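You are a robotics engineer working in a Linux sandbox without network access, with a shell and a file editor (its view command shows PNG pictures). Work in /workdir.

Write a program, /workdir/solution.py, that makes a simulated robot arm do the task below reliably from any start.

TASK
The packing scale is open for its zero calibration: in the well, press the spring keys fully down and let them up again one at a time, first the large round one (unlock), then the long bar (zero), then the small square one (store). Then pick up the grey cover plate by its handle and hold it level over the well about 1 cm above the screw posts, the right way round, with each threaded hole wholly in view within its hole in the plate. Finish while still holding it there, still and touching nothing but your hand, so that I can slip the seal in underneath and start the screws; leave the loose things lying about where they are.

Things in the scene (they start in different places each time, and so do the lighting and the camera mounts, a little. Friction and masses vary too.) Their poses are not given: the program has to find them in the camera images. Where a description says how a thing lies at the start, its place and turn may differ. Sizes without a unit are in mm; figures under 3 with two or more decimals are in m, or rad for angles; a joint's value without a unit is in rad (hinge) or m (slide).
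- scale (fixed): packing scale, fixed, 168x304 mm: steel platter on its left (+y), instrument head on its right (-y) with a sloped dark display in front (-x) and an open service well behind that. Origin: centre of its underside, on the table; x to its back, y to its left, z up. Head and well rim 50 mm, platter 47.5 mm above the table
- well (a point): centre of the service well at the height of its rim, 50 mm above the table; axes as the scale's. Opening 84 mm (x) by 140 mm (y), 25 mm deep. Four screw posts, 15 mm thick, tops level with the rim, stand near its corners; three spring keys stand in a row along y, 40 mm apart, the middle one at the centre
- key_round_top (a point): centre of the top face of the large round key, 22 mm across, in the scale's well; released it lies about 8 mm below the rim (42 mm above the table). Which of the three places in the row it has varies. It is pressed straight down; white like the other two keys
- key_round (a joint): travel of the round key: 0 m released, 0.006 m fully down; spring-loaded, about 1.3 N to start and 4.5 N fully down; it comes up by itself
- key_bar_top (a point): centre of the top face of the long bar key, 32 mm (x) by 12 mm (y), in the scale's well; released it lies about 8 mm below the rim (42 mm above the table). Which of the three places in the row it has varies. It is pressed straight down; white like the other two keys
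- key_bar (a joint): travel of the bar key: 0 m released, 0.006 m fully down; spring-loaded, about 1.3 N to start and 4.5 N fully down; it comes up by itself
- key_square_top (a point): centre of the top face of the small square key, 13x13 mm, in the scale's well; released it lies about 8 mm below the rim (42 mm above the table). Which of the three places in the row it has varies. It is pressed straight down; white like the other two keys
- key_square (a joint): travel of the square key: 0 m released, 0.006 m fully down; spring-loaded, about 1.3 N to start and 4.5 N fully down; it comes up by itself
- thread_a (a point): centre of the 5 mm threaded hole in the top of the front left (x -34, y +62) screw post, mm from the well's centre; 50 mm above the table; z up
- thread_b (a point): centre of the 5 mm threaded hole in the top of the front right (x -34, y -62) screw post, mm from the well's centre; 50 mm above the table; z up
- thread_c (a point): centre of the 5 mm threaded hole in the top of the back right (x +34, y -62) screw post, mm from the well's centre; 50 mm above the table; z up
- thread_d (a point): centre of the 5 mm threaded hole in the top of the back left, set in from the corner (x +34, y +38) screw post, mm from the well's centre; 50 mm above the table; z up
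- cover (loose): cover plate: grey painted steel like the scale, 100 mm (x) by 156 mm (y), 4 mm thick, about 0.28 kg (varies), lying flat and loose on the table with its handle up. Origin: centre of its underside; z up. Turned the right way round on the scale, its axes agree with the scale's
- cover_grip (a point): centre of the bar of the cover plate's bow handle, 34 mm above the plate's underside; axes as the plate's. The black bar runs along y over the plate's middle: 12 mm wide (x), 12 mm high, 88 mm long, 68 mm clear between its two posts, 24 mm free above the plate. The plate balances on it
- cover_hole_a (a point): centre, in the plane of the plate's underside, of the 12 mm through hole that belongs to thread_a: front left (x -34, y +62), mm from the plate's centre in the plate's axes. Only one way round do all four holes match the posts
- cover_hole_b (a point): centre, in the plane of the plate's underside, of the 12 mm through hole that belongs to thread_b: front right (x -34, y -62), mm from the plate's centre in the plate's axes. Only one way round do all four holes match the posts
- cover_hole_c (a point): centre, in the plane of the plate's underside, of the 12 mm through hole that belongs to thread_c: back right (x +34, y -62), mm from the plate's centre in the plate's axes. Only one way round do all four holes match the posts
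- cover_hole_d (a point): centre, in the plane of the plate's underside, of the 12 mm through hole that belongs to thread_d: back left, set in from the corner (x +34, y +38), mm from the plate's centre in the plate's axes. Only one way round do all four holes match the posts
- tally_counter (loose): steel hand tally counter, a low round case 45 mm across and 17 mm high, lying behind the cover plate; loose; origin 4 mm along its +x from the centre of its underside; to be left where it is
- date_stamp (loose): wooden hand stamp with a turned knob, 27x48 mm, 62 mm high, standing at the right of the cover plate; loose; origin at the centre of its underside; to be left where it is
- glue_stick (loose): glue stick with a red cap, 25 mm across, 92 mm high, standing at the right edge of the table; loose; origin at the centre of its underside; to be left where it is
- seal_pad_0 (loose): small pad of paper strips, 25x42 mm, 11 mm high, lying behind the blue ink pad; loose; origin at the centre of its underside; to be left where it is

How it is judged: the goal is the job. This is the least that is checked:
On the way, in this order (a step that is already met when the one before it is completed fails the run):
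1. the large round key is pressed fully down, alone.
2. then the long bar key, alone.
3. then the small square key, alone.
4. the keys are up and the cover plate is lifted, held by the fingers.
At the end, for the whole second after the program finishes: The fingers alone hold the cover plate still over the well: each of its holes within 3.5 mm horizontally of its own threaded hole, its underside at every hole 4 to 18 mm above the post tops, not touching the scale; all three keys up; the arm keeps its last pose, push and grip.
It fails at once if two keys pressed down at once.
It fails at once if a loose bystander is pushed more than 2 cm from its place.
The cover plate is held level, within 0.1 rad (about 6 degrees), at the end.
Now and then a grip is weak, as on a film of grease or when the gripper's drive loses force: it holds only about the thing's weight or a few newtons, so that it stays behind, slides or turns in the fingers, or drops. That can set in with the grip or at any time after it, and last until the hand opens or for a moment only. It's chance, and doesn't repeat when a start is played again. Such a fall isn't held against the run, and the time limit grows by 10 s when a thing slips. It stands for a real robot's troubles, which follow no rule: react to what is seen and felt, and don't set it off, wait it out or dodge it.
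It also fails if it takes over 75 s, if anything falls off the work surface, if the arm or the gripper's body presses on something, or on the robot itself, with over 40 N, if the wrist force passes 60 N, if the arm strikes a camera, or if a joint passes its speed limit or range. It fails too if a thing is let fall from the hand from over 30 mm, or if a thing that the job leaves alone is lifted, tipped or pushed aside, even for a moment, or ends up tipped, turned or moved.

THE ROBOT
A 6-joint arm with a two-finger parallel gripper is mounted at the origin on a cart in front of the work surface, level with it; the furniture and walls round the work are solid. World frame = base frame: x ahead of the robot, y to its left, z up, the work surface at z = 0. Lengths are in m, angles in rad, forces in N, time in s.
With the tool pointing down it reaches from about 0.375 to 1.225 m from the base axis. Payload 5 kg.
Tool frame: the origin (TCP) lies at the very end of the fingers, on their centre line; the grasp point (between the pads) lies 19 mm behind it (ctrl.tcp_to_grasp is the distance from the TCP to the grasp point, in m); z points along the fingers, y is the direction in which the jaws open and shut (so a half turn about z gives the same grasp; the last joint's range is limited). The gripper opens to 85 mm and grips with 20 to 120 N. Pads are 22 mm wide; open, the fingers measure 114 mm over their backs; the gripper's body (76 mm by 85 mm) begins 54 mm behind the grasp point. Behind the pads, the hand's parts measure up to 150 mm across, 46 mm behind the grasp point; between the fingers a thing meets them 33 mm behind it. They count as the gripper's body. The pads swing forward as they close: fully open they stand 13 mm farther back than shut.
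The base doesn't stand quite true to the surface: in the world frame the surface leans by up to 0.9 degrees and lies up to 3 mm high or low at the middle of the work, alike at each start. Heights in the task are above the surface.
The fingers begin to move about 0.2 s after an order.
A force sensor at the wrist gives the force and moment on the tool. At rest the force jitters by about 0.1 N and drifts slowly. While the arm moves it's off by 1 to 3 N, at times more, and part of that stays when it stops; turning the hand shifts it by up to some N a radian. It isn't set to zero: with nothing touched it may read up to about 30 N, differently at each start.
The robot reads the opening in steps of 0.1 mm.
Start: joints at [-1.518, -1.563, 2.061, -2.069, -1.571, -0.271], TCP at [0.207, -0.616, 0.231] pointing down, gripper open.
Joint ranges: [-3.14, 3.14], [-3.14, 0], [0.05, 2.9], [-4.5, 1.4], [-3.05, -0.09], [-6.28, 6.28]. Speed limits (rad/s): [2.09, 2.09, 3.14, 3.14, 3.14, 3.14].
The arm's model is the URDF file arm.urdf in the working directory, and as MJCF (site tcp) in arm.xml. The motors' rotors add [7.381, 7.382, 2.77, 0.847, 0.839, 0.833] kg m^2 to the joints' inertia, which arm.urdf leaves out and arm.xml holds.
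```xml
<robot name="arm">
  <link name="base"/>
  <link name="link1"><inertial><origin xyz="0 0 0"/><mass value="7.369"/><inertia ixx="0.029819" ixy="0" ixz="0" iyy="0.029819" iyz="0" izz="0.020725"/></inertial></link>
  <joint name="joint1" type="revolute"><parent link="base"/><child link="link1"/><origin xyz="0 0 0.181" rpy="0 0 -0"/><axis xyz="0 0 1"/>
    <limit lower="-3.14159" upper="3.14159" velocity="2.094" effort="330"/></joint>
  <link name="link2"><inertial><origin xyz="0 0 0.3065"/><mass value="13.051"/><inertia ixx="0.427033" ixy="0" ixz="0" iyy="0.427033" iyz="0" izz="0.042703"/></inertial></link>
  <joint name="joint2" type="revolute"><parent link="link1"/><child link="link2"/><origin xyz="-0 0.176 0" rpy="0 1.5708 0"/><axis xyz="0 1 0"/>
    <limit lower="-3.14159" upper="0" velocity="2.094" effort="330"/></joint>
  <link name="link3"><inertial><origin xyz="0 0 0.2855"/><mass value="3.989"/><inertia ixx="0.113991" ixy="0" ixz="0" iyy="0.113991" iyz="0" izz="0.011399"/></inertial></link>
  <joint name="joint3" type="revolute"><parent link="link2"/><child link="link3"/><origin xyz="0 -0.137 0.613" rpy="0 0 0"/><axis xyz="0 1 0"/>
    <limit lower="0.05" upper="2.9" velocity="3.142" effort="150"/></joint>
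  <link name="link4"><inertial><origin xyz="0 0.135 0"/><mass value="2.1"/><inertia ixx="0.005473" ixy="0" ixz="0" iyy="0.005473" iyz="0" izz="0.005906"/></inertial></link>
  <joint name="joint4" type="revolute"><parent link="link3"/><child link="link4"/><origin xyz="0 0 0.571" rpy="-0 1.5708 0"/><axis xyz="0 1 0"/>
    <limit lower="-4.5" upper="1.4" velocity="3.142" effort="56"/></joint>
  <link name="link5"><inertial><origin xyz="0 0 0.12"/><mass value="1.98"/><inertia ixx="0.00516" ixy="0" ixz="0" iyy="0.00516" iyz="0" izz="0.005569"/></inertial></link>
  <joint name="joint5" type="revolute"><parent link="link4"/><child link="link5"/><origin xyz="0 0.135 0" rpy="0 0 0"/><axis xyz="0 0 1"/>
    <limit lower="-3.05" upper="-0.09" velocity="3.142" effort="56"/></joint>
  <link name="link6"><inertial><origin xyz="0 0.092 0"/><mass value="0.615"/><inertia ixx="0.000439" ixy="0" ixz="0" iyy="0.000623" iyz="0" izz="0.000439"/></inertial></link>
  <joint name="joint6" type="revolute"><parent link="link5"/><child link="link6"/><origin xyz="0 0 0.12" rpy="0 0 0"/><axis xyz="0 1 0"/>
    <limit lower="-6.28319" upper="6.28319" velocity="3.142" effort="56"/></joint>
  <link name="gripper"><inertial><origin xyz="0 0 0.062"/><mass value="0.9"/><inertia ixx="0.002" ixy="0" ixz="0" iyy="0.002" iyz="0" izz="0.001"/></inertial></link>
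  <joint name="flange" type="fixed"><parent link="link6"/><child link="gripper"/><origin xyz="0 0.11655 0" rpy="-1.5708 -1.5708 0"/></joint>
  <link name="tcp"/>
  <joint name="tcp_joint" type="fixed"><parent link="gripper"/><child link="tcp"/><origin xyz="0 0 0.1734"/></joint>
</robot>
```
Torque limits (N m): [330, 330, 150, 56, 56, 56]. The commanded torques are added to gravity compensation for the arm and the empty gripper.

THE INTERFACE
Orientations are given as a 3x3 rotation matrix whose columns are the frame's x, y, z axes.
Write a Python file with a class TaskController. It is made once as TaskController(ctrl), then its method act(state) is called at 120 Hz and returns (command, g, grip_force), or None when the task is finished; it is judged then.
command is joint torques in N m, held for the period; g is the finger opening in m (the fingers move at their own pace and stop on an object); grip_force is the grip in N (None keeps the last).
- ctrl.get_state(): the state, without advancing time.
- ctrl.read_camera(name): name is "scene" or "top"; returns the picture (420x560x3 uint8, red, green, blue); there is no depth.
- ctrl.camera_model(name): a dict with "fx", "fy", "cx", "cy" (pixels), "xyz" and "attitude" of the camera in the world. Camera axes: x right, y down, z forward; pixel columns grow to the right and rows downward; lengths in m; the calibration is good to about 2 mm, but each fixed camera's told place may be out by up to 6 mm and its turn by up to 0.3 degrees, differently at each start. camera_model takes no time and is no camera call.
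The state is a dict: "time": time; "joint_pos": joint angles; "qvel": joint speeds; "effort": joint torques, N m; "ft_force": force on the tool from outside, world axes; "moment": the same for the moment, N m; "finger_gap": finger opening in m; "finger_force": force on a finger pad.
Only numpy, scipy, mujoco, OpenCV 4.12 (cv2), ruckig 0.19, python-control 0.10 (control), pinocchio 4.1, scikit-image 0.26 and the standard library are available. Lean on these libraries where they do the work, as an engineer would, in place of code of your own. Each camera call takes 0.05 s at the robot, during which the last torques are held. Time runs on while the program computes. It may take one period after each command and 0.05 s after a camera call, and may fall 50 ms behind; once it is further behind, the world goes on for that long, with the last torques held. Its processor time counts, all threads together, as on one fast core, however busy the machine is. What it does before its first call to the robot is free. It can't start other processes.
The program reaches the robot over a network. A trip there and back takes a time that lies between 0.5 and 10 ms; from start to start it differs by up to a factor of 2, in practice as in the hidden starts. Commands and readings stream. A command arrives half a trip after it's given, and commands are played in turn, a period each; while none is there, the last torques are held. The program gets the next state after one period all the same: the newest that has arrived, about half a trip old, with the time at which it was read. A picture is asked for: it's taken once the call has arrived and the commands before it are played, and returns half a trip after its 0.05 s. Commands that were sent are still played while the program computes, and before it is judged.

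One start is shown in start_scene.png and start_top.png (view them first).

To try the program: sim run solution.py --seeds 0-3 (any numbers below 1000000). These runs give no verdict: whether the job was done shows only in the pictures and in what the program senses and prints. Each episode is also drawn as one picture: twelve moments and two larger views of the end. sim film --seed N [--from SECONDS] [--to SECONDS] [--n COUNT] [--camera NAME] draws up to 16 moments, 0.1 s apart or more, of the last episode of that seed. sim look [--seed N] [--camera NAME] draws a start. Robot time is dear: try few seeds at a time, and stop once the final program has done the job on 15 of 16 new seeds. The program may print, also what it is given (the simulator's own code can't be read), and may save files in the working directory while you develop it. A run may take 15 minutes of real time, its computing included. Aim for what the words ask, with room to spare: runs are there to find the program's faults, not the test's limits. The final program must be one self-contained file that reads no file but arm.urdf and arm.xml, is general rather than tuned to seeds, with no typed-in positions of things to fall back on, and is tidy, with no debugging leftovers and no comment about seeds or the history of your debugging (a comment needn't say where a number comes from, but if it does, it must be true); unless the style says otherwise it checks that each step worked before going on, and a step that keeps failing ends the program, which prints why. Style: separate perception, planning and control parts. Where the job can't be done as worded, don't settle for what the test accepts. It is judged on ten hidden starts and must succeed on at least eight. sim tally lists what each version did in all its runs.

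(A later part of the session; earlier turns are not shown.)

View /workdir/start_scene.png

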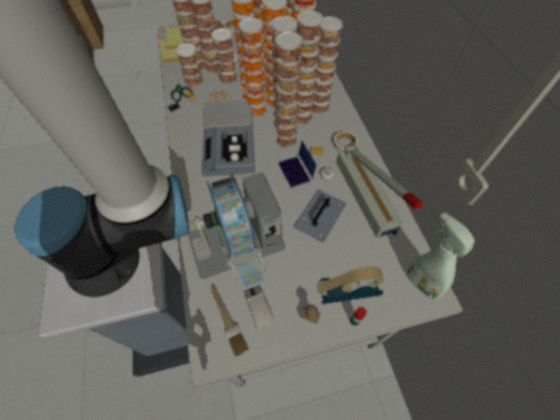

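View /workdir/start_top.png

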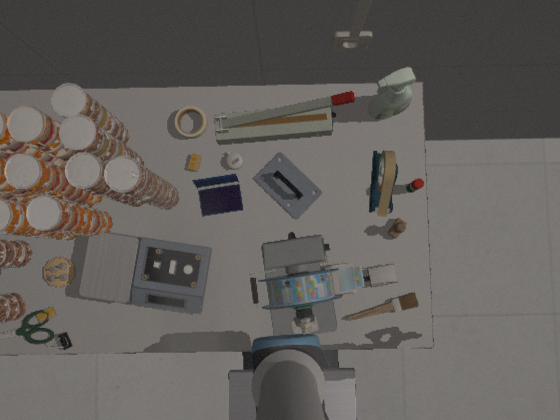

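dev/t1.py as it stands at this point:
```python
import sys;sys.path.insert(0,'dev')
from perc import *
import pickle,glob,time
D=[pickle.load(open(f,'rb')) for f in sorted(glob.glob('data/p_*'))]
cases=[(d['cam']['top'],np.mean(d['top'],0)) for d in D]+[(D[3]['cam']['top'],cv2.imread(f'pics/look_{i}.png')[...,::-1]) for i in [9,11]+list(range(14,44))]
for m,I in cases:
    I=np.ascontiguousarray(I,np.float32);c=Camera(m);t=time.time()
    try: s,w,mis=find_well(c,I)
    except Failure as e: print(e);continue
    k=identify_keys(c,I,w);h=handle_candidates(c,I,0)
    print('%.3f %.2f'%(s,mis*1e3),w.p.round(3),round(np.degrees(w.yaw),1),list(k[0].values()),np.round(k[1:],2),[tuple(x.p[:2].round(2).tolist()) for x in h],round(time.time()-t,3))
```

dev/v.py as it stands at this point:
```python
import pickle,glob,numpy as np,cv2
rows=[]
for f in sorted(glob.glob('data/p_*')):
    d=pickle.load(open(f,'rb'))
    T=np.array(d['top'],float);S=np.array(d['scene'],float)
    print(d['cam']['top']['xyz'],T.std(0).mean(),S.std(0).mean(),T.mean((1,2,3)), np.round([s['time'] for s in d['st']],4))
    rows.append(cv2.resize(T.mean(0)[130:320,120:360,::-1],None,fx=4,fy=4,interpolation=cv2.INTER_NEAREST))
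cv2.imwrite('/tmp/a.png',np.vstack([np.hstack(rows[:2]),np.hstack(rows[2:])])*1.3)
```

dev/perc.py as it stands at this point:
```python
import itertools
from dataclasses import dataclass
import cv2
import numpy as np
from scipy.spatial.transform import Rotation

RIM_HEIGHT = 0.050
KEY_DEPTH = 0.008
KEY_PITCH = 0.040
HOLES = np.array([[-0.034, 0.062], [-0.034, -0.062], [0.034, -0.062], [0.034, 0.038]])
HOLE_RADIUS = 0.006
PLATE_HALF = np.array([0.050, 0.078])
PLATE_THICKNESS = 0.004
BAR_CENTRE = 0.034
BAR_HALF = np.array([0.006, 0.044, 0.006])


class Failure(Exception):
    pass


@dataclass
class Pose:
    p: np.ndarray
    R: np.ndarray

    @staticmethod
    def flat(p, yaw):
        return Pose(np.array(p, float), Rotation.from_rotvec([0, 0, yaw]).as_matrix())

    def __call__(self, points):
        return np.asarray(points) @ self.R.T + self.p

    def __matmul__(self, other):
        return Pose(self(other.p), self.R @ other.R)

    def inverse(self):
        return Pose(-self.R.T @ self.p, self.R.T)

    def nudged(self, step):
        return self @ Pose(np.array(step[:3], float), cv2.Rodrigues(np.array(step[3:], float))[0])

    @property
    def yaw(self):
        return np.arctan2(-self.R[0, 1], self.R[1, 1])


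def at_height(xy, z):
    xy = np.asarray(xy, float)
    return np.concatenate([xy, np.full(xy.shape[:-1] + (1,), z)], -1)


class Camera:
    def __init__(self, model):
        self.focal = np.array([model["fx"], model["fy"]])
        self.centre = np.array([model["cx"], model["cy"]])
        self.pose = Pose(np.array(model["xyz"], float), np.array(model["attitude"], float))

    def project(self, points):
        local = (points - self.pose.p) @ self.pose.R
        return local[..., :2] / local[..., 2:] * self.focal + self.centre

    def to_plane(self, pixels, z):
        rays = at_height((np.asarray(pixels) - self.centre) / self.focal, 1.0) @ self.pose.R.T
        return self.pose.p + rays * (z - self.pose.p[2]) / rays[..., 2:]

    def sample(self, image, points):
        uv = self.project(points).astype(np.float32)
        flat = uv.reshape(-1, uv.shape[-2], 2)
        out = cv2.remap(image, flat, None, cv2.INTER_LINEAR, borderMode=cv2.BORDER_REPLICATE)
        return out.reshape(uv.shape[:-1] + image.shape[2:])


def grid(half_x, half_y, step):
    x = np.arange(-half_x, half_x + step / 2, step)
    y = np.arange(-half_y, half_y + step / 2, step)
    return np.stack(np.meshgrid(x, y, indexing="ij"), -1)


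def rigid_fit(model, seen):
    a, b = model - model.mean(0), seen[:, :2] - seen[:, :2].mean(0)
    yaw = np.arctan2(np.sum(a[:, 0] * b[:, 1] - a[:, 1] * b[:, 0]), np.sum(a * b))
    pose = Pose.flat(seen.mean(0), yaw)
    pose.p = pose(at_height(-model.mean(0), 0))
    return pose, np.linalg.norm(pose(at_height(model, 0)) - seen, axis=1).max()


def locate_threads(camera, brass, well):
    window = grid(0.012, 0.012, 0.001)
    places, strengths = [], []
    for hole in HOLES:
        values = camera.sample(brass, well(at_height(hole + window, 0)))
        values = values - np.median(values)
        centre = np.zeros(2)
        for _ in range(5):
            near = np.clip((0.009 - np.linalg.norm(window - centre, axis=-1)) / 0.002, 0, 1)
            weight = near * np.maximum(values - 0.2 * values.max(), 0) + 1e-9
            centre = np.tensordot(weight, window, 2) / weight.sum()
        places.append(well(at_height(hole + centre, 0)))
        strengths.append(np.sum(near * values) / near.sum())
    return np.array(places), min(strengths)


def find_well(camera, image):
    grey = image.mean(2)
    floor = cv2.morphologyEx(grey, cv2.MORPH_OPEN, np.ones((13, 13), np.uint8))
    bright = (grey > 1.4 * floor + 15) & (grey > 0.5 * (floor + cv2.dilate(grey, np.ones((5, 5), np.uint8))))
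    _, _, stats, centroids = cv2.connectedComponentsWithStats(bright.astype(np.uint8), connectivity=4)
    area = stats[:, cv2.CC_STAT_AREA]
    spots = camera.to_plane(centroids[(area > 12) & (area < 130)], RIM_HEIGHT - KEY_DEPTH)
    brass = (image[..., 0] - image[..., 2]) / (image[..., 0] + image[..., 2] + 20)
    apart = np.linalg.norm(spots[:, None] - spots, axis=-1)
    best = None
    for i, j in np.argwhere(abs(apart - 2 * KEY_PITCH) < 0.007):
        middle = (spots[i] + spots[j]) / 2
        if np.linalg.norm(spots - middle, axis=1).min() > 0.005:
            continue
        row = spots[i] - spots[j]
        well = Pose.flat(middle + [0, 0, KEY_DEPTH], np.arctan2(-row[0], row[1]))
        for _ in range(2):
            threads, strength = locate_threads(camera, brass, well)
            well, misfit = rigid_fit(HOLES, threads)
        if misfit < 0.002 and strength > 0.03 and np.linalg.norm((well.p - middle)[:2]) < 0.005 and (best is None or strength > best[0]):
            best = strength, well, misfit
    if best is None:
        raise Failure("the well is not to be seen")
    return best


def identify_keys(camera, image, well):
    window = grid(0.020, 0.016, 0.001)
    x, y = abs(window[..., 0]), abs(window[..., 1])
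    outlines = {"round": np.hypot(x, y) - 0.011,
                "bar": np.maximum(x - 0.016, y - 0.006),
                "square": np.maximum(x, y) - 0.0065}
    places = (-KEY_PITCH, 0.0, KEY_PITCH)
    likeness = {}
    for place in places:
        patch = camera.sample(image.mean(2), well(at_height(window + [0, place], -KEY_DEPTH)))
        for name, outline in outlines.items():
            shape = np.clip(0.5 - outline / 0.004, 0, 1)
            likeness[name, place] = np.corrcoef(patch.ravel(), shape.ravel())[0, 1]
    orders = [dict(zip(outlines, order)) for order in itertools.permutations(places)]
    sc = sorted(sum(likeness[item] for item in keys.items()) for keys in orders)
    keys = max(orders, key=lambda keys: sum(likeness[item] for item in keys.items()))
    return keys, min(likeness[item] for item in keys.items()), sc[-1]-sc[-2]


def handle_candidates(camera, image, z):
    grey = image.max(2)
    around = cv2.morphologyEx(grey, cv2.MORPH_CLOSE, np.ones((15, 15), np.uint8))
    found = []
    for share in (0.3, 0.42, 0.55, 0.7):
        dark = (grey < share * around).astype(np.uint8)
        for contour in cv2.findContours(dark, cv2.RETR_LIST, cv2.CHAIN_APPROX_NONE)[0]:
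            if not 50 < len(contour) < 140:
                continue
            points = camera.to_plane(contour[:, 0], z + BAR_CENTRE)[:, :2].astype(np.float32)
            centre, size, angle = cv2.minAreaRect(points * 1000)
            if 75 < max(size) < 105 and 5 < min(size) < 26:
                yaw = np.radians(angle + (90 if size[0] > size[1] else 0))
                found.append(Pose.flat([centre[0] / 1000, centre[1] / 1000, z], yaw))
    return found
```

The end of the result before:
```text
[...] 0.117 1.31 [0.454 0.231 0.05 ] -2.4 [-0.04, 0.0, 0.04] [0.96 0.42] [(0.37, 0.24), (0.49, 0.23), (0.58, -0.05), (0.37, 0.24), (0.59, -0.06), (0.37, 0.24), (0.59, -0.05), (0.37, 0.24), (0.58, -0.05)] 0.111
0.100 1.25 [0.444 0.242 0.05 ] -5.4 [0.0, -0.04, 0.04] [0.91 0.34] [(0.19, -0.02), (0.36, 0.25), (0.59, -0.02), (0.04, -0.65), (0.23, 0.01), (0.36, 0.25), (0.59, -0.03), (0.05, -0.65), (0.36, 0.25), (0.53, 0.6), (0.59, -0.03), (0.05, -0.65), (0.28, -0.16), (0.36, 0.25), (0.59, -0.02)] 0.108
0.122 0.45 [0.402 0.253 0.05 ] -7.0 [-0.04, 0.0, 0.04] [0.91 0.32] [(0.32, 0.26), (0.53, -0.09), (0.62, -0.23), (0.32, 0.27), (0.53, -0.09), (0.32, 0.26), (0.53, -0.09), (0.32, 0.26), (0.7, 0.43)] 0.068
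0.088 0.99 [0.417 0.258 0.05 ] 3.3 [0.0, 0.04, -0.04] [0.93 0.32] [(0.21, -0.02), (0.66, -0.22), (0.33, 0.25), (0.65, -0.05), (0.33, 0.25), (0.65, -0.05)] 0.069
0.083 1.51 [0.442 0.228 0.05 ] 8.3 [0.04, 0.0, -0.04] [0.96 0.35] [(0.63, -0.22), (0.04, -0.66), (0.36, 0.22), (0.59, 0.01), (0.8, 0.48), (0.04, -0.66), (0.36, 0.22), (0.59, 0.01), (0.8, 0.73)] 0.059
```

```bash
cd /workdir; cat > dev/t2.py <<'E'
import sys;sys.path.insert(0,'dev')
from perc import *
rows=[]
for i in (15,19,22,25,37,9):
    I=np.ascontiguousarray(cv2.imread(f'pics/look_{i}.png')[...,::-1],np.float32)
    grey=I.mean(2)
    floor = cv2.morphologyEx(grey, cv2.MORPH_OPEN, np.ones((13, 13), np.uint8))
    bright = (grey > 1.4 * floor + 15) & (grey > 0.5 * (floor + cv2.dilate(grey, np.ones((5, 5), np.uint8))))
    brass = (I[..., 0] - I[..., 2]) / (I[..., 0] + I[..., 2] + 20)
    lin=I[...,0]+I[...,1]*.5-1.5*I[...,2]
    s=np.s_[220:300,130:250]
    rows.append(np.hstack([I[s][...,::-1]*1.5]+[np.repeat(x[s][...,None],3,2) for x in (bright*255.,brass*400+100,lin*2+80)]))
cv2.imwrite('/tmp/a.png',cv2.resize(np.clip(np.vstack(rows),0,255).astype('u1'),None,fx=3.5,fy=3.5,interpolation=0))
E
python dev/t2.py
```

View /tmp/a.png

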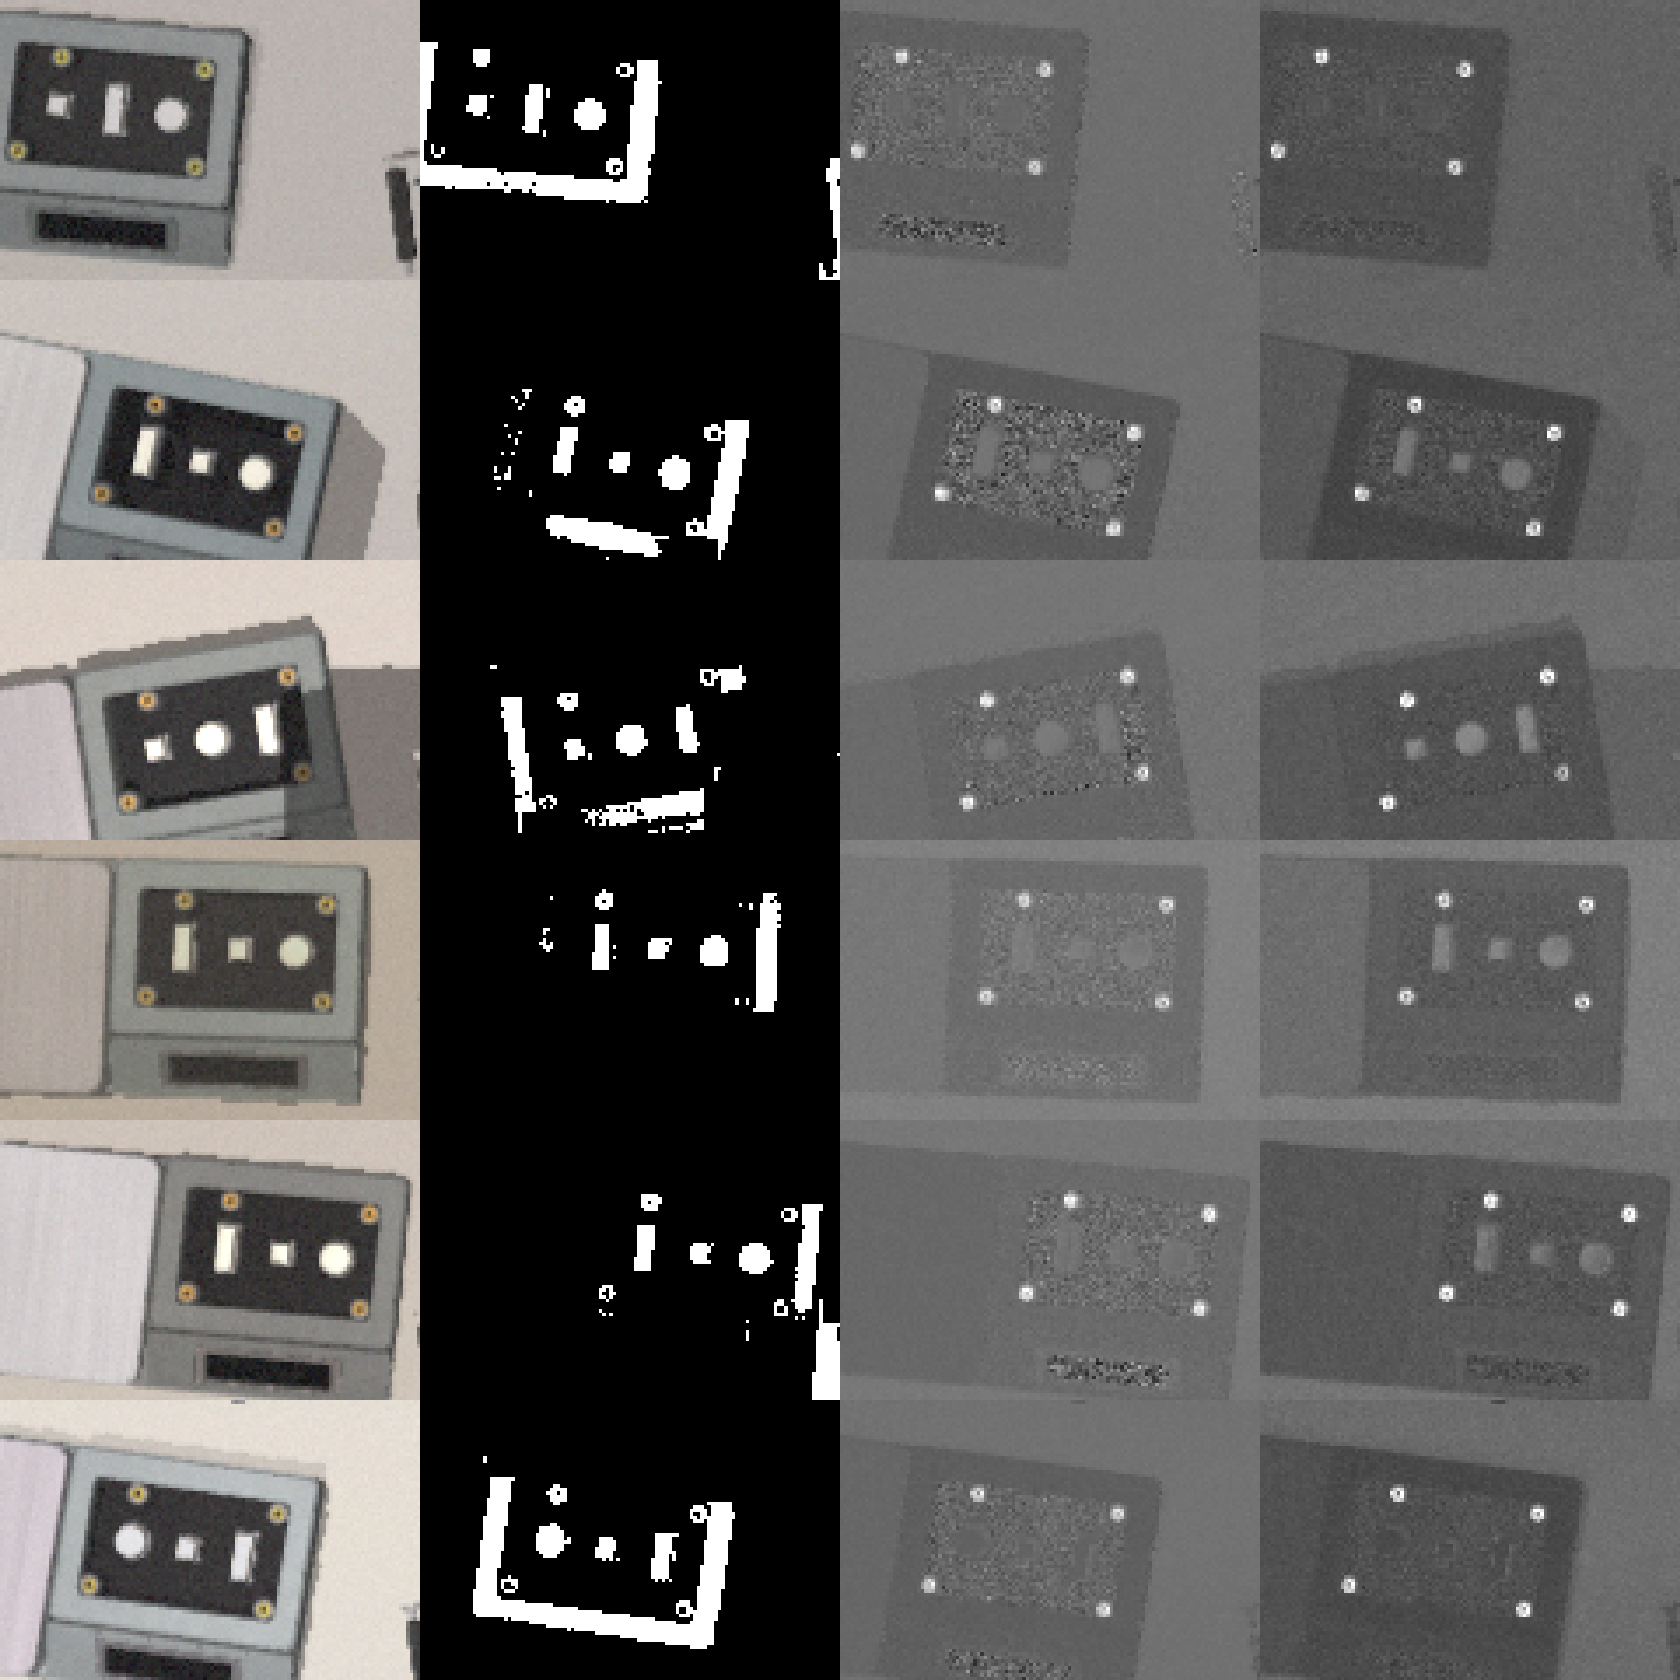

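```bash
cd /workdir; python - <<'E'
s=open('dev/perc.py').read()
s=s.replace("brass = (image[..., 0] - image[..., 2]) / (image[..., 0] + image[..., 2] + 20)","brass = brassiness(image)")
s=s.replace("misfit < 0.002 and strength > 0.03","misfit < 0.004 and strength > 0.02")
s=s.replace("def locate_threads",'''def brassiness(image):
    return image @ (np.float32([1.0, 0.5, -1.5]) / np.median(image[::8, ::8], axis=(0, 1)))


def locate_threads''')
s+='''

def plate_contours():
    points, normals = [], []
    for axis, sign in itertools.product((0, 1), (-1, 1)):
        reach = PLATE_HALF[1 - axis] - 0.010
        for along in np.linspace(-reach, reach, int(reach / 0.0035)):
            normals.append(np.roll([sign, 0], axis))
            points.append(np.roll([sign * PLATE_HALF[axis], along], axis))
    return at_height(points, PLATE_THICKNESS), at_height(normals, 0)


OUTLINE, OUTWARD = plate_contours()


def find_edges(camera, log_image, plate, reach):
    offsets = np.arange(-reach - 0.001, reach + 0.0011, 0.0005)
    along = np.cross([0, 0, 1], OUTWARD)
    points = (OUTLINE[:, None, None] + offsets[:, None] * OUTWARD[:, None, None]
              + np.linspace(-0.004, 0.004, 5)[:, None, None] * along[:, None, None])
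    profile = camera.sample(log_image, plate(points)).mean(1)
    slope = np.linalg.norm(profile[:, 4:] - profile[:, :-4], axis=-1)
    peak = (slope[:, 1:-1] >= slope[:, :-2]) & (slope[:, 1:-1] > slope[:, 2:]) & (slope[:, 1:-1] > 0.035)
    first = peak.argmax(1) + 1
    left, mid, right = (slope[np.arange(len(first)), first + k] for k in (-1, 0, 1))
    shift = offsets[first + 2] + 0.00025 * (left - right) / np.minimum(left - 2 * mid + right, -1e-9)
    return shift, peak.any(1)


def fit_plate(views, plate, spread, reaches=(0.008, 0.005, 0.004)):
    start, step = plate, np.zeros(6)
    for reach in reaches:
        seen = []
        for camera, log_image in views:
            shift, ok = find_edges(camera, log_image, plate, reach)
            pixels = camera.project(plate(OUTLINE + shift[:, None] * OUTWARD))[ok]
            along = (camera.project(plate(OUTLINE + 0.001 * np.cross([0, 0, 1], OUTWARD))) - camera.project(plate(OUTLINE)))[ok]
            across = along[:, ::-1] * [1, -1] / np.linalg.norm(along, axis=1, keepdims=True)
            seen.append((camera, OUTLINE[ok], pixels, across))

        def misfit(x):
            pose = start.nudged(x * spread)
            return np.concatenate([np.sum((camera.project(pose(points)) - pixels) * across, 1) / 0.5
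                                   for camera, points, pixels, across in seen] + [x])
        fit = least_squares(misfit, step, loss="cauchy", max_nfev=8)
        step = fit.x
        plate = start.nudged(step * spread)
    return plate, np.sum(abs(fit.fun[:-6]) < 1.5) / len(OUTLINE) / len(views)


def hole_contrast(camera, log_image, plate):
    turn = np.linspace(0, 2 * np.pi, 12, endpoint=False)
    ring = np.stack([np.cos(turn), np.sin(turn)], 1)
    inside, around = (np.median(camera.sample(log_image, plate(at_height(HOLES[:, None] + r * ring, 0.002))), 1) for r in (0.0025, 0.010))
    return np.linalg.norm(inside - around, axis=1)


def find_plate(camera, image, z):
    log_image = np.log(image + 10)
    best = []
    tried = []
    for guess in handle_candidates(camera, image, z):
        if any(np.linalg.norm(guess.p - p) < 0.003 for p in tried): continue
        tried.append(guess.p)
        inner = camera.sample(log_image, guess(OUTLINE - 0.007 * OUTWARD))
        if np.median(abs(inner - np.median(inner, 0))) > 0.06: continue
        plate, support = fit_plate([(camera, log_image)], guess, np.array([.005, .005, 1e-4, 1e-3, 1e-3, .1]))
        ways = [plate, plate.nudged([0, 0, 0, 0, 0, np.pi])]
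        c = [hole_contrast(camera, log_image, w) for w in ways]
        k = int(c[1].sum() > c[0].sum())
        best.append((support, ways[k], c[k], c[1-k], np.linalg.norm(plate.p-guess.p)))
    return sorted(best, key=lambda b: -b[0])
'''
s=s.replace("from scipy.spatial","from scipy.optimize import least_squares\nfrom scipy.spatial")
open('dev/perc.py','w').write(s)
s=open('dev/t1.py').read()
s=s[:s.index("    k=identify")]+"""    k=identify_keys(c,I,w);t1=time.time();h=find_plate(c,I,0)
    print('%.3f %.2f'%(s,mis*1e3),np.round(k[1:],2),'|',[round(float(x[0]),2) for x in h],h[0][1].p[:2].round(3),h[0][2].round(2),h[0][3].round(2),round(h[0][4]*1e3,1),round(t1-t,3),round(time.time()-t1,3))
"""
open('dev/t1.py','w').write(s)
E
python dev/t1.py
```

```text
0.251 0.54 [0.97 0.35] | [0.72, 0.68] [ 0.619 -0.044] [0.24 0.22 0.23 0.24] [0.23 0.01 0.24 0.01] 3.0 0.057 0.072
0.167 0.31 [0.93 0.32] | [0.8, 0.78] [ 0.63  -0.013] [0.48 0.51 0.55 0.5 ] [0.55 0.01 0.48 0.01] 2.1 0.056 0.075
0.198 0.19 [0.93 0.27] | [0.73, 0.17, 0.13] [ 0.616 -0.035] [0.29 0.19 0.19 0.25] [0.19 0.01 0.29 0.01] 3.0 0.041 0.106
0.251 0.84 [0.95 0.36] | [0.7] [ 0.666 -0.011] [0.29 0.17 0.3  0.25] [0.3  0.   0.29 0.01] 4.3 0.071 0.069
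0.252 1.92 [0.93 0.31] | [0.72] [ 0.58  -0.075] [0.25 0.17 0.16 0.25] [0.16 0.01 0.25 0.  ] 2.6 0.041 0.056
0.238 0.25 [0.93 0.35] | [0.73, 0.17, 0.1, 0.05] [ 0.606 -0.036] [0.45 0.45 0.5  0.47] [0.5  0.01 0.45 0.01] 1.2 0.062 0.125
0.197 0.56 [0.92 0.31] | [0.7, 0.25, 0.22] [ 0.54  -0.077] [0.26 0.26 0.26 0.2 ] [0.26 0.01 0.26 0.  ] 3.9 0.041 0.108
0.229 3.09 [0.93 0.31] | [0.82, 0.0] [0.636 0.014] [0.16 0.29 0.31 0.27] [0.31 0.   0.16 0.01] 4.0 0.041 0.072
0.198 0.98 [0.94 0.34] | [0.85, 0.27] [0.583 0.023] [0.36 0.36 0.33 0.29] [0.33 0.   0.36 0.01] 3.2 0.042 0.073
0.241 0.41 [0.93 0.33] | [0.85, 0.32, 0.3, 0.28] [0.63  0.021] [0.23 0.24 0.27 0.19] [0.27 0.01 0.23 0.02] 4.3 0.055 0.115
0.222 0.43 [0.93 0.34] | [0.9, 0.08] [0.609 0.029] [0.4  0.38 0.38 0.46] [0.38 0.   0.4  0.02] 1.6 0.054 0.064
0.222 2.25 [0.94 0.36] | [0.98, 0.4, 0.15] [ 0.578 -0.128] [0.13 0.25 0.33 0.11] [0.33 0.01 0.13 0.01] 2.7 0.078 0.085
0.204 0.53 [0.94 0.35] | [0.7, 0.3, 0.25, 0.23] [ 0.561 -0.036] [0.14 0.12 0.15 0.14] [0.15 0.01 0.14 0.01] 2.1 0.045 0.12
0.209 1.22 [0.94 0.35] | [0.77, 0.32] [ 0.595 -0.024] [0.19 0.18 0.19 0.22] [0.19 0.02 0.19 0.01] 0.7 0.042 0.074
0.124 2.07 [0.91 0.34] | [0.73, 0.27, 0.15, 0.1] [ 0.611 -0.05 ] [0.4  0.26 0.23 0.32] [0.23 0.02 0.4  0.02] 1.2 0.071 0.111
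0.191 1.74 [0.89 0.34] | [0.6, 0.25] [0.611 0.033] [0.43 0.18 0.25 0.4 ] [0.25 0.   0.43 0.01] 3.9 0.039 0.066
0.216 0.45 [0.93 0.33] | [0.8, 0.32, 0.28] [ 0.633 -0.027] [0.32 0.37 0.35 0.31] [0.35 0.01 0.32 0.  ] 3.7 0.038 0.096
0.199 2.11 [0.93 0.31] | [0.82] [ 0.587 -0.011] [0.08 0.2  0.24 0.26] [0.24 0.02 0.08 0.02] 5.8 0.033 0.046
0.240 0.40 [0.93 0.32] | [0.8, 0.25, 0.23, 0.18, 0.12] [ 0.615 -0.039] [0.44 0.32 0.31 0.39] [0.31 0.01 0.44 0.  ] 1.3 0.04 0.122
0.203 0.27 [0.94 0.34] | [0.78, 0.18, 0.05] [0.584 0.016] [0.41 0.35 0.39 0.37] [0.39 0.01 0.41 0.01] 1.2 0.037 0.087
0.186 1.17 [0.87 0.35] | [0.97, 0.4, 0.33, 0.22, 0.12] [ 0.582 -0.04 ] [0.42 0.36 0.28 0.45] [0.28 0.01 0.42 0.01] 0.7 0.046 0.14
0.221 0.74 [0.94 0.33] | [0.9, 0.78] [ 0.616 -0.073] [0.3  0.41 0.39 0.36] [0.39 0.01 0.3  0.01] 4.2 0.037 0.079
0.235 0.52 [0.96 0.38] | [0.8] [ 0.593 -0.033] [0.3  0.26 0.27 0.3 ] [0.27 0.01 0.3  0.02] 2.9 0.052 0.057
0.218 0.88 [0.95 0.35] | [0.78] [ 0.583 -0.028] [0.07 0.06 0.14 0.43] [0.14 0.04 0.07 0.01] 2.4 0.051 0.053
0.205 1.16 [0.91 0.3 ] | [0.63] [ 0.573 -0.05 ] [0.3  0.4  0.28 0.22] [0.28 0.01 0.3  0.  ] 5.3 0.054 0.073
0.218 0.96 [0.96 0.36] | [0.97, 0.53, 0.45] [ 0.616 -0.021] [0.09 0.1  0.07 0.15] [0.07 0.02 0.09 0.02] 4.5 0.068 0.092
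0.215 0.49 [0.95 0.4 ] | [0.9, 0.25] [0.615 0.038] [0.39 0.39 0.42 0.41] [0.42 0.   0.39 0.02] 1.4 0.044 0.082
0.227 0.62 [0.95 0.32] | [0.92, 0.83, 0.28] [ 0.618 -0.047] [0.37 0.37 0.3  0.38] [0.3  0.02 0.37 0.02] 6.2 0.071 0.092
0.203 2.18 [0.93 0.29] | [0.93, 0.23, 0.05] [ 0.613 -0.068] [0.28 0.44 0.32 0.29] [0.32 0.01 0.28 0.03] 4.8 0.052 0.095
0.240 1.04 [0.95 0.34] | [0.87] [ 0.602 -0.067] [0.49 0.45 0.43 0.49] [0.43 0.01 0.49 0.  ] 1.5 0.053 0.053
0.181 0.96 [0.94 0.38] | [0.7, 0.27, 0.0] [ 0.592 -0.062] [0.43 0.44 0.38 0.22] [0.38 0.01 0.43 0.01] 2.6 0.048 0.087
0.262 1.40 [0.96 0.41] | [0.78, 0.77] [ 0.59  -0.058] [0.16 0.17 0.05 0.07] [0.05 0.   0.16 0.01] 6.0 0.075 0.075
0.216 1.28 [0.91 0.34] | [0.68, 0.32, 0.03] [ 0.596 -0.026] [0.28 0.29 0.3  0.26] [0.3  0.01 0.28 0.01] 2.0 0.051 0.126
0.231 0.60 [0.91 0.32] | [0.72, 0.38, 0.32] [ 0.528 -0.092] [0.26 0.3  0.3  0.12] [0.3  0.01 0.26 0.01] 2.6 0.046 0.104
0.205 1.00 [0.93 0.32] | [0.77, 0.23] [ 0.657 -0.049] [0.25 0.25 0.29 0.31] [0.29 0.01 0.25 0.01] 5.1 0.049 0.066
0.180 1.49 [0.96 0.35] | [0.72, 0.25, 0.05] [0.585 0.011] [0.22 0.19 0.27 0.28] [0.27 0.01 0.22 0.01] 3.4 0.036 0.09
```

```bash
cd /workdir; cat > dev/t3.py <<'E'
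import sys;sys.path.insert(0,'dev')
from perc import *
import pickle,glob,time
D=[pickle.load(open(f,'rb')) for f in sorted(glob.glob('data/p_*'))]
out=[]
for d in D:
    I=np.ascontiguousarray(np.mean(d['top'],0),np.float32);c=Camera(d['cam']['top'])
    pl=find_plate(c,I,0)[0][1]
    g=grid(.06,.09,.00025)
    R=np.clip(c.sample(I,pl(at_height(g,.004)))*1.6,0,255).astype('u1').copy()
    sh,ok=find_edges(c,np.log(I+10),pl,.004)
    px=lambda p:(int((p[1]+.09)*4000),int((p[0]+.06)*4000))
    for p,n,s in zip(OUTLINE,OUTWARD,sh):
        cv2.circle(R,px(p),1,(255,0,0),-1);cv2.circle(R,px(p+n*s),2,(0,0,255),-1)
    for h in HOLES: cv2.circle(R,px(h),24,(255,0,0),1)
    out.append(R)
cv2.imwrite('/tmp/a.png',np.vstack([np.hstack(out[:2]),np.hstack(out[2:])])[...,::-1])
E
python dev/t3.py
```

View /tmp/a.png

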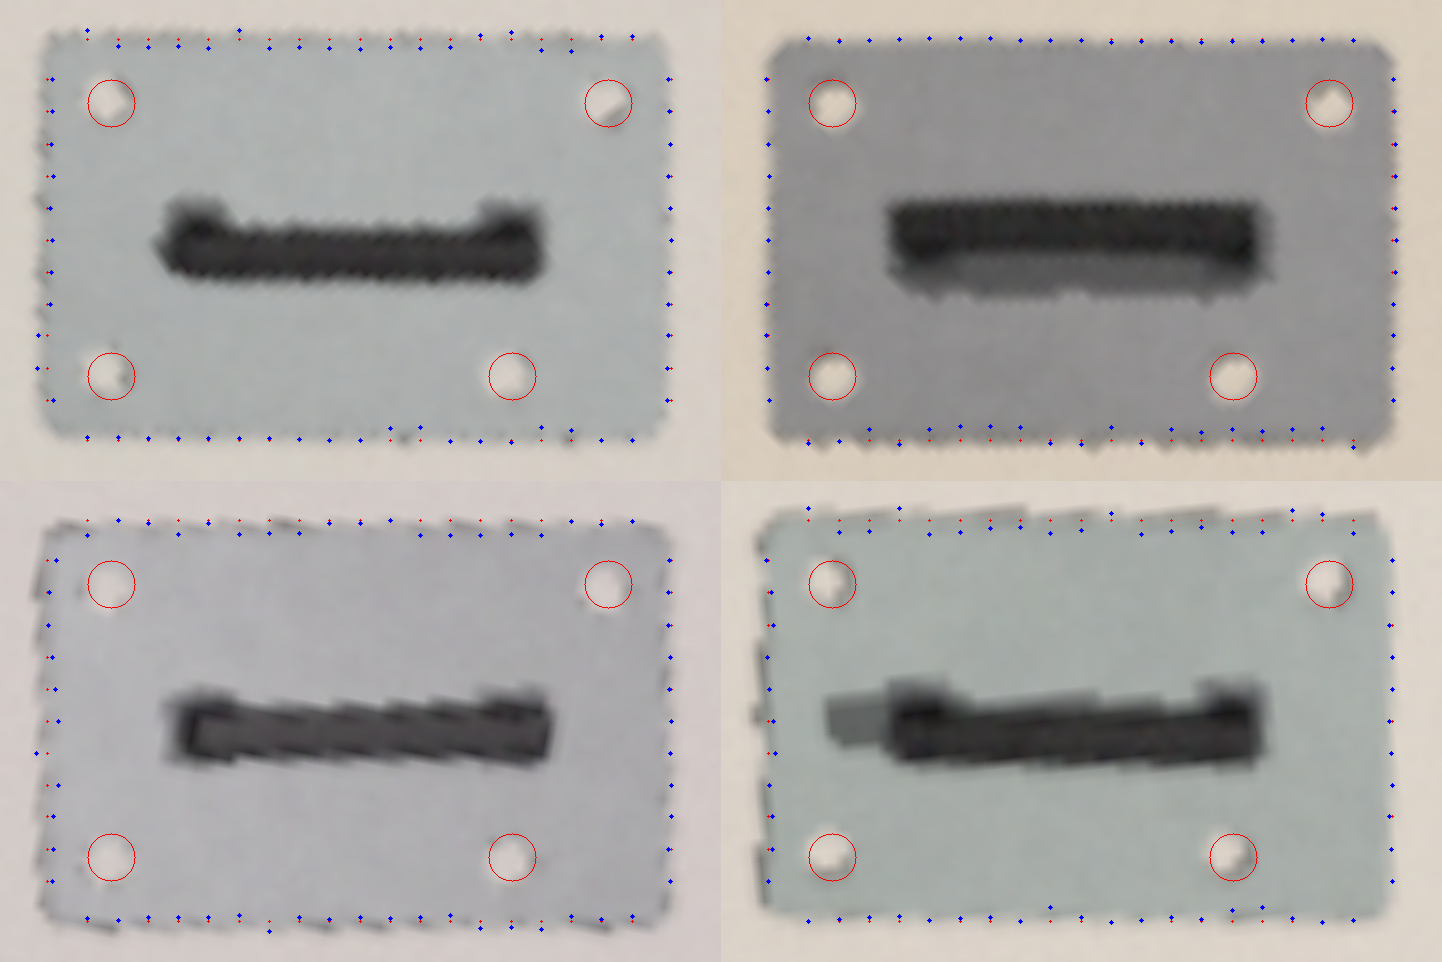

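```bash
cd /workdir; cat > dev/ctl.py <<'E'

PERIOD = 1 / 120
DOWN = np.diag([1.0, -1.0, -1.0])


def tool_pose(coords):
    lean = cv2.Rodrigues(np.array([coords[3], coords[4], 0.0]))[0]
    return Pose(np.array(coords[:3]), lean @ cv2.Rodrigues(np.array([0.0, 0.0, coords[5]]))[0] @ DOWN)


class Kinematics:
    def __init__(self):
        self.model = mujoco.MjModel.from_xml_path("arm.xml")
        self.model.opt.gravity[:] = 0
        self.data = mujoco.MjData(self.model)

    def forward(self, q):
        m, d = self.model, self.data
        d.qpos[:] = q
        mujoco.mj_kinematics(m, d)
        mujoco.mj_comPos(m, d)
        jacobian = np.zeros((6, 6))
        mujoco.mj_jacSite(m, d, jacobian[:3], jacobian[3:], 0)
        return Pose(d.site_xpos[0].copy(), d.site_xmat[0].reshape(3, 3).copy()), jacobian

    def inverse(self, goal, q):
        for _ in range(2):
            pose, jacobian = self.forward(q)
            error = np.r_[goal.p - pose.p, 0.5 * np.cross(pose.R.T, goal.R.T).sum(0)]
            q = q + np.linalg.solve(jacobian, error)
        return q

    def torque(self, q, speed, acceleration):
        m, d = self.model, self.data
        d.qpos[:], d.qvel[:], d.qacc[:] = q, speed, acceleration
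        mujoco.mj_kinematics(m, d)
        mujoco.mj_comPos(m, d)
        mujoco.mj_comVel(m, d)
        torque = np.zeros(6)
        mujoco.mj_rne(m, d, 1, torque)
        return torque + m.dof_armature * acceleration


class Arm:
    KP, KD, KI = 600.0, 40.0, 3500.0
    FRICTION = np.zeros(6)
    VISCOUS = np.zeros(6)

    def __init__(self, state):
        self.kin = Kinematics()
        self.q_ref = np.array(state["joint_pos"])
        self.qd_ref = np.zeros(6)
        self.integral = np.zeros(6)
        pose, _ = self.kin.forward(self.q_ref)
        self.otg, self.plan, self.out = Ruckig(6, PERIOD), InputParameter(6), OutputParameter(6)
        self.plan.synchronization = Synchronization.Phase
        self.plan.current_position = [*pose.p, 0, 0, np.arctan2(pose.R[1, 0], pose.R[0, 0])]
        self.q_ref = self.kin.inverse(tool_pose(self.coords), self.q_ref)
        self.aim(self.coords, 0.1)
        self.opening, self.grip = 0.085, 40.0
        self.forces = deque(maxlen=24)

    @property
    def coords(self):
        return np.array(self.plan.current_position)

    def aim(self, coords, speed, acceleration=1.0):
        self.plan.control_interface = ControlInterface.Position
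        self.plan.target_position = list(coords)
        self.plan.max_velocity = [speed] * 3 + [1.5] * 3
        self.plan.max_acceleration = [acceleration] * 3 + [4.0] * 3
        self.plan.max_jerk = [10 * acceleration] * 3 + [30.0] * 3
        self.arrived = False

    def sense(self, state):
        self.state = state
        self.pose, self.jacobian = self.kin.forward(state["joint_pos"])
        self.forces.append(np.array(state["ft_force"]))

    def force(self, count):
        return np.mean(list(self.forces)[-count:], axis=0)

    def command(self):
        q, qd = self.state["joint_pos"], self.state["qvel"]
        error, speed_error = self.q_ref - q, self.qd_ref - qd
        self.arrived = self.otg.update(self.plan, self.out) == Result.Finished
        self.out.pass_to_input(self.plan)
        q_next = self.kin.inverse(tool_pose(self.coords), self.q_ref)
        qd_next = (q_next - self.q_ref) / PERIOD
        qdd = (qd_next - self.qd_ref) / PERIOD
        self.q_ref, self.qd_ref = q_next, qd_next
        self.integral += self.KI * error * PERIOD
        torque = self.kin.torque(q, qd, qdd + self.KP * error + self.KD * speed_error + self.integral)
        torque += self.FRICTION * np.tanh(qd_next / 0.005) + self.VISCOUS * qd_next
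        return torque, self.opening, self.grip

    def wait(self, seconds):
        for _ in range(round(seconds / PERIOD)):
            yield

    def move(self, coords, speed=0.4, acceleration=1.0, within=0.0):
        self.aim(coords, speed, acceleration)
        while not self.arrived and np.linalg.norm(self.coords[:3] - coords[:3]) >= within:
            yield

    def touch(self, direction, distance, speed, threshold):
        yield from self.wait(0.15)
        rest = self.force(8)
        self.aim(self.coords + np.r_[direction * distance, 0, 0, 0], speed)
        while not self.arrived:
            yield
            if (rest - self.force(2)) @ direction > threshold:
                return self.pose.p
E
cat > dev/task1.py <<'E'

import pickle, time
class TaskController:
    def __init__(s, ctrl):
        cv2.setNumThreads(1)
        s.c=ctrl; s.arm=Arm(ctrl.get_state()); s.gen=s.run(); s.log=[]; s.pics={}; s.marks={}
        s.models={k:ctrl.camera_model(k) for k in ('top','scene')}
    def snap(s,name,n=1):
        yield from s.arm.wait(0.3)
        d={}
        for k in ('top','scene'):
            d[k]=np.mean([s.c.read_camera(k) for _ in range(n)],0,dtype=np.float32)
            yield from s.arm.wait(0.1)
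        d['q']=s.arm.state['joint_pos'];d['t']=s.arm.state['time']
        s.pics[name]=d
    def run(s):
        a=s.arm
        yield from s.snap('start',2)
        cam=Camera(s.models['top']);I=s.pics['start']['top']
        _,well,_=find_well(cam,I);keys=identify_keys(cam,I,well)[0];plate=find_plate(cam,I,0)[0][1]
        s.marks.update(well0=well.p.copy(),yaw=well.yaw,plate=plate.p,pyaw=plate.yaw)
        print(a.coords,well.p,well.yaw,keys,plate.p,plate.yaw)
        near=lambda y,r:r+(y-r+np.pi/2)%np.pi-np.pi/2
        yaw=near(well.yaw+np.pi/2,a.coords[5])
        C=lambda p,y=yaw:np.r_[p,0,0,y]
        a.opening=0
        c=a.coords;c[2]=0.3
        yield from a.move(c,within=0.04)
        yield from a.move(C(np.r_[plate.p[:2],.3]),0.6,1.2,within=0.15)
        yield from a.move(C(well([0,0,.25])),0.5,1.2,within=0.02)
        ex,ey,ez=well.R.T
        yield from a.move(C(well([-.045,0,.012])))
        p=yield from a.touch(-ez,0.025,0.012,4); print('rim',p,a.state['time'],a.state['finger_gap'])
        well.p[2]=p[2]
        yield from a.move(C(well([-.045,0,.005])))
        yield from a.move(C(well([-.01,0,.005])))
        yield from a.move(C(well([-.015,0,-.004])))
        p=yield from a.touch(-ex,0.04,0.015,4); f=well.inverse()(p);print('front',f)
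        yield from a.move(C(well([f[0]+.06,0,-.004])),0.2)
        p=yield from a.touch(ex,0.02,0.015,4); b=well.inverse()(p);print('back',b,'half',(0.084-b[0]+f[0])/2)
        well.p=well([(b[0]+f[0])/2,0,0])
        yield from a.move(C(well([0,0.043,-.004])),0.2)
        p=yield from a.touch(ey,0.035,0.015,4); f=well.inverse()(p);print('left',f)
        yield from a.move(C(well([0,f[1]-.113,-.004])),0.2)
        p=yield from a.touch(-ey,0.02,0.015,4); b=well.inverse()(p);print('right',b,'half',(0.14+b[1]-f[1])/2)
        well.p=well([0,(b[1]+f[1])/2,0]); s.marks['well']=well.p.copy()
        yield from a.move(C(well([0,-.05,.005])),0.2)
        for xy in ([0,-.072],[0,.072],[.045,0],[-.045,0]):
            yield from a.move(C(well([*xy,.005])),0.2)
            p=yield from a.touch(-ez,0.025,0.012,4); print('rim',well.inverse()(p))
            yield from a.move(C(well([*xy,.005])),0.2)
        for k in ('round','bar','square'):
            yield from a.move(C(well([0,keys[k],-.002])),0.2)
            p=yield from a.touch(-ez,0.02,0.012,9); print(k,well.inverse()(p),a.state['time'])
            yield from a.move(C(p),0.02)
            yield from a.wait(0.3)
            yield from a.move(C(well([0,keys[k],-.002])),0.02)
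        yield from a.move(C(well([0,0,.2])),within=0.02)
        a.opening=0.045
        gy=near(plate.yaw+np.pi/2,yaw)
        pp=plate.p+(well.p-s.marks['well0'])
        yield from a.move(C(np.r_[pp[:2],.25],gy))
        yield from a.move(C(pp+[0,0,.02],gy))
        p=yield from a.touch(-ez,0.04,0.015,4); print('plate',p,pp,a.state['finger_gap'])
        s.marks['ptouch']=p
        yield from a.move(C(p+[0,0,.012],gy))
        a.opening=0;a.grip=70
        yield from a.wait(0.9)
        print(a.state['finger_gap'],a.state['finger_force'],a.state['time'])
        yield from s.snap('grip')
        yield from a.move(C(p+[0,0,.03],gy))
        yield from s.snap('lift')
        yield from a.move(C(p+[0,0,.21],gy))
        yield from s.snap('high')
        fy=gy+(well.yaw-plate.yaw+np.pi)%(2*np.pi)-np.pi
        yield from a.move(C(well([0,0,.17]),fy))
        yield from s.snap('over')
        yield from a.move(C(well([0,0,.05]),fy))
        yield from s.snap('near')
        yield from a.move(C(well([0,0,.024]),fy))
        yield from s.snap('end',2)
        yield from a.wait(0.5)
    def act(s, st):
        s.arm.sense(st)
        try: next(s.gen)
        except StopIteration:
            pickle.dump(dict(log=s.log,pics=s.pics,cam=s.models,marks=s.marks),open('/workdir/data/r_%d.pkl'%(time.time()*1000),'wb')); return None
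        qr=s.arm.q_ref;qdr=s.arm.qd_ref
        c=s.arm.command(); s.log.append(dict(st,qr=qr,qdr=qdr,tau=c[0],p=s.arm.pose.p,ref=s.arm.coords))
        return c
E
cat > dev/hdr.py <<'E'
from collections import deque
import mujoco
from ruckig import ControlInterface, InputParameter, OutputParameter, Result, Ruckig, Synchronization
E
cat dev/hdr.py dev/perc.py dev/ctl.py dev/task1.py > dev/v1.py; time sim run dev/v1.py --seeds 1
```

```text
seed 1: stopped at 2.09 s: the force at the wrist passed 60 N (2.09 s)
  peaks (forces smoothed over 0.04 s; joint_speed as a share of its limit): {'wrist_N': 61.37, 'joint_speed': 0.67}
  printed:
    [ 0.20678159 -0.61570837  0.23054669  0.          0.         -1.24699513] [0.43951459 0.30806371 0.05      ] 0.17911579489092894 {'round': 0.04, 'bar': -0.04, 'square': 0.0} [ 6.29725537e-01 -1.29755599e-02  8.28432634e-07] 2.3140838467567524
seed 1 drawn, picture: /workdir/pics/film_5_1.png
1 run

real	0m25.497s
user	0m0.054s
sys	0m0.003s
```

View /workdir/pics/film_5_1.png

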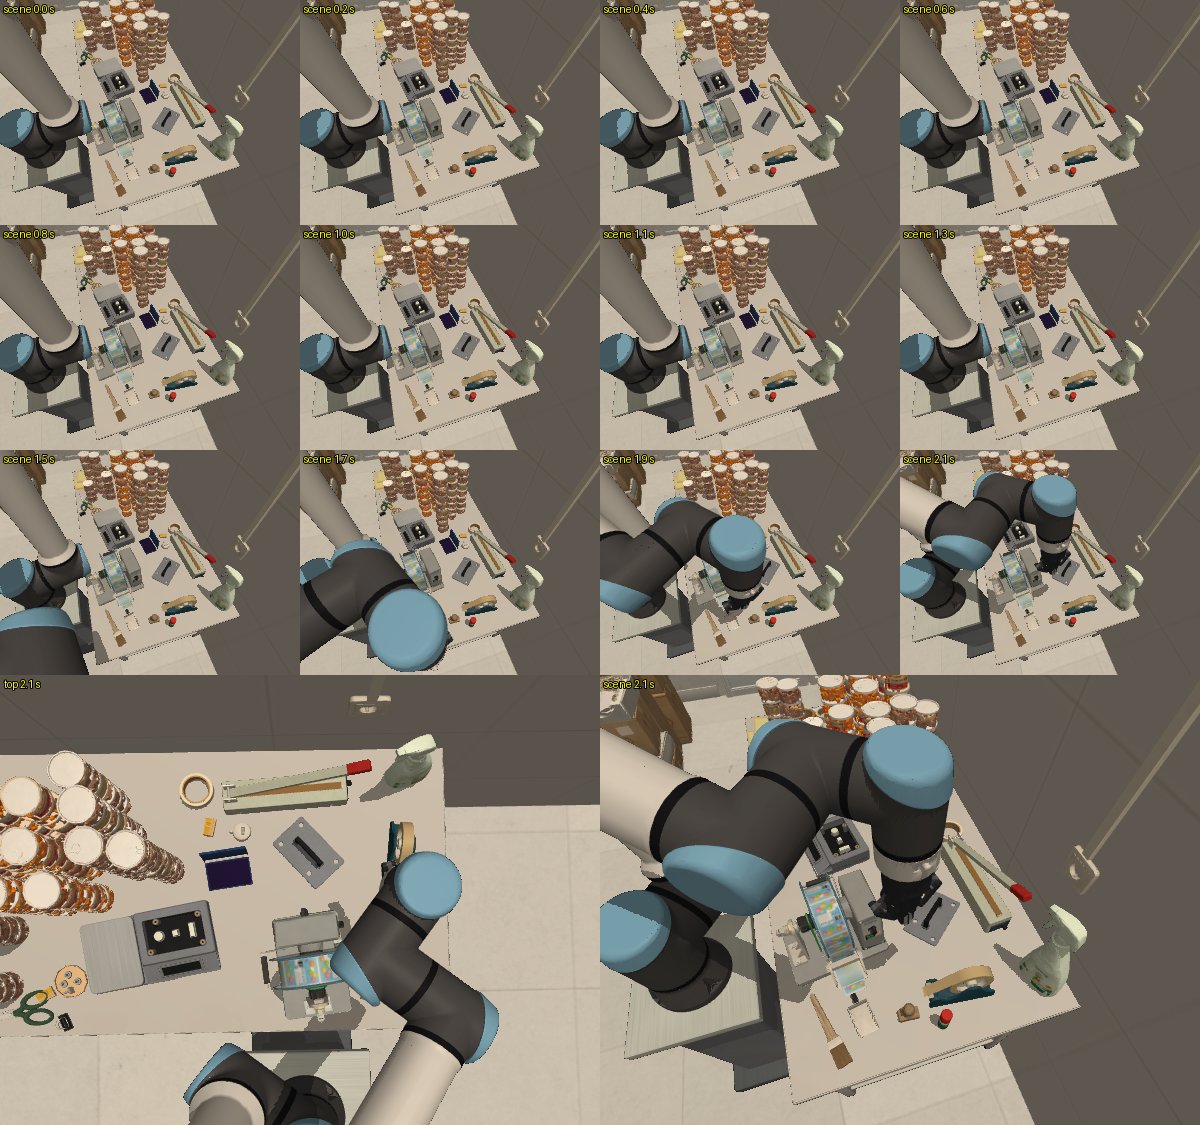

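```bash
cd /workdir; cat > dev/loc.py <<'E'
import sys;sys.path.insert(0,'dev')
from v1 import *
m=mujoco.MjModel.from_xml_path('arm.xml');m.opt.gravity[:]=0;m.opt.timestep=1/1200;d=mujoco.MjData(m)
for delay in (0,10,20,30):
    mujoco.mj_resetData(m,d);d.qpos[:]=[-1.518, -1.563, 2.061, -2.069, -1.571, -0.271]
    S=lambda:dict(joint_pos=d.qpos.copy(),qvel=d.qvel.copy(),ft_force=np.zeros(3))
    a=Arm(S())
    def run():
        c=a.coords;c[2]=.3
        yield from a.move(c,within=.04)
        yield from a.move(np.r_[.63,-.01,.3,0,0,-1.39],.6,1.2,within=.15)
        yield from a.move(np.r_[.44,.3,.3,0,0,-1.39],.5,1.2)
    buf=deque([np.zeros(6)]*delay);E=[];T=[];t=time.process_time()
    for _ in run():
        a.sense(S());E.append(abs(a.q_ref-d.qpos).max());tau=a.command()[0];T.append(abs(tau).max())
        for k in range(10):
            buf.append(tau);d.qfrc_applied[:]=buf.popleft();mujoco.mj_step(m,d)
    print(delay,len(E),max(E),max(T),np.argmax(T),(time.process_time()-t)/len(E))
E
python dev/loc.py
```

```text
0 306 0.0007185930916996375 28.286568160108146 293 0.00018650749999999953
10 306 0.0009400060581385983 28.349219767085994 293 0.00025134971568627445
20 306 0.0016411876668078196 30.589458654717777 169 0.00025000257189542504
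30 306 0.005071864820422212 80.47657368572484 293 0.00031298026797385673
```

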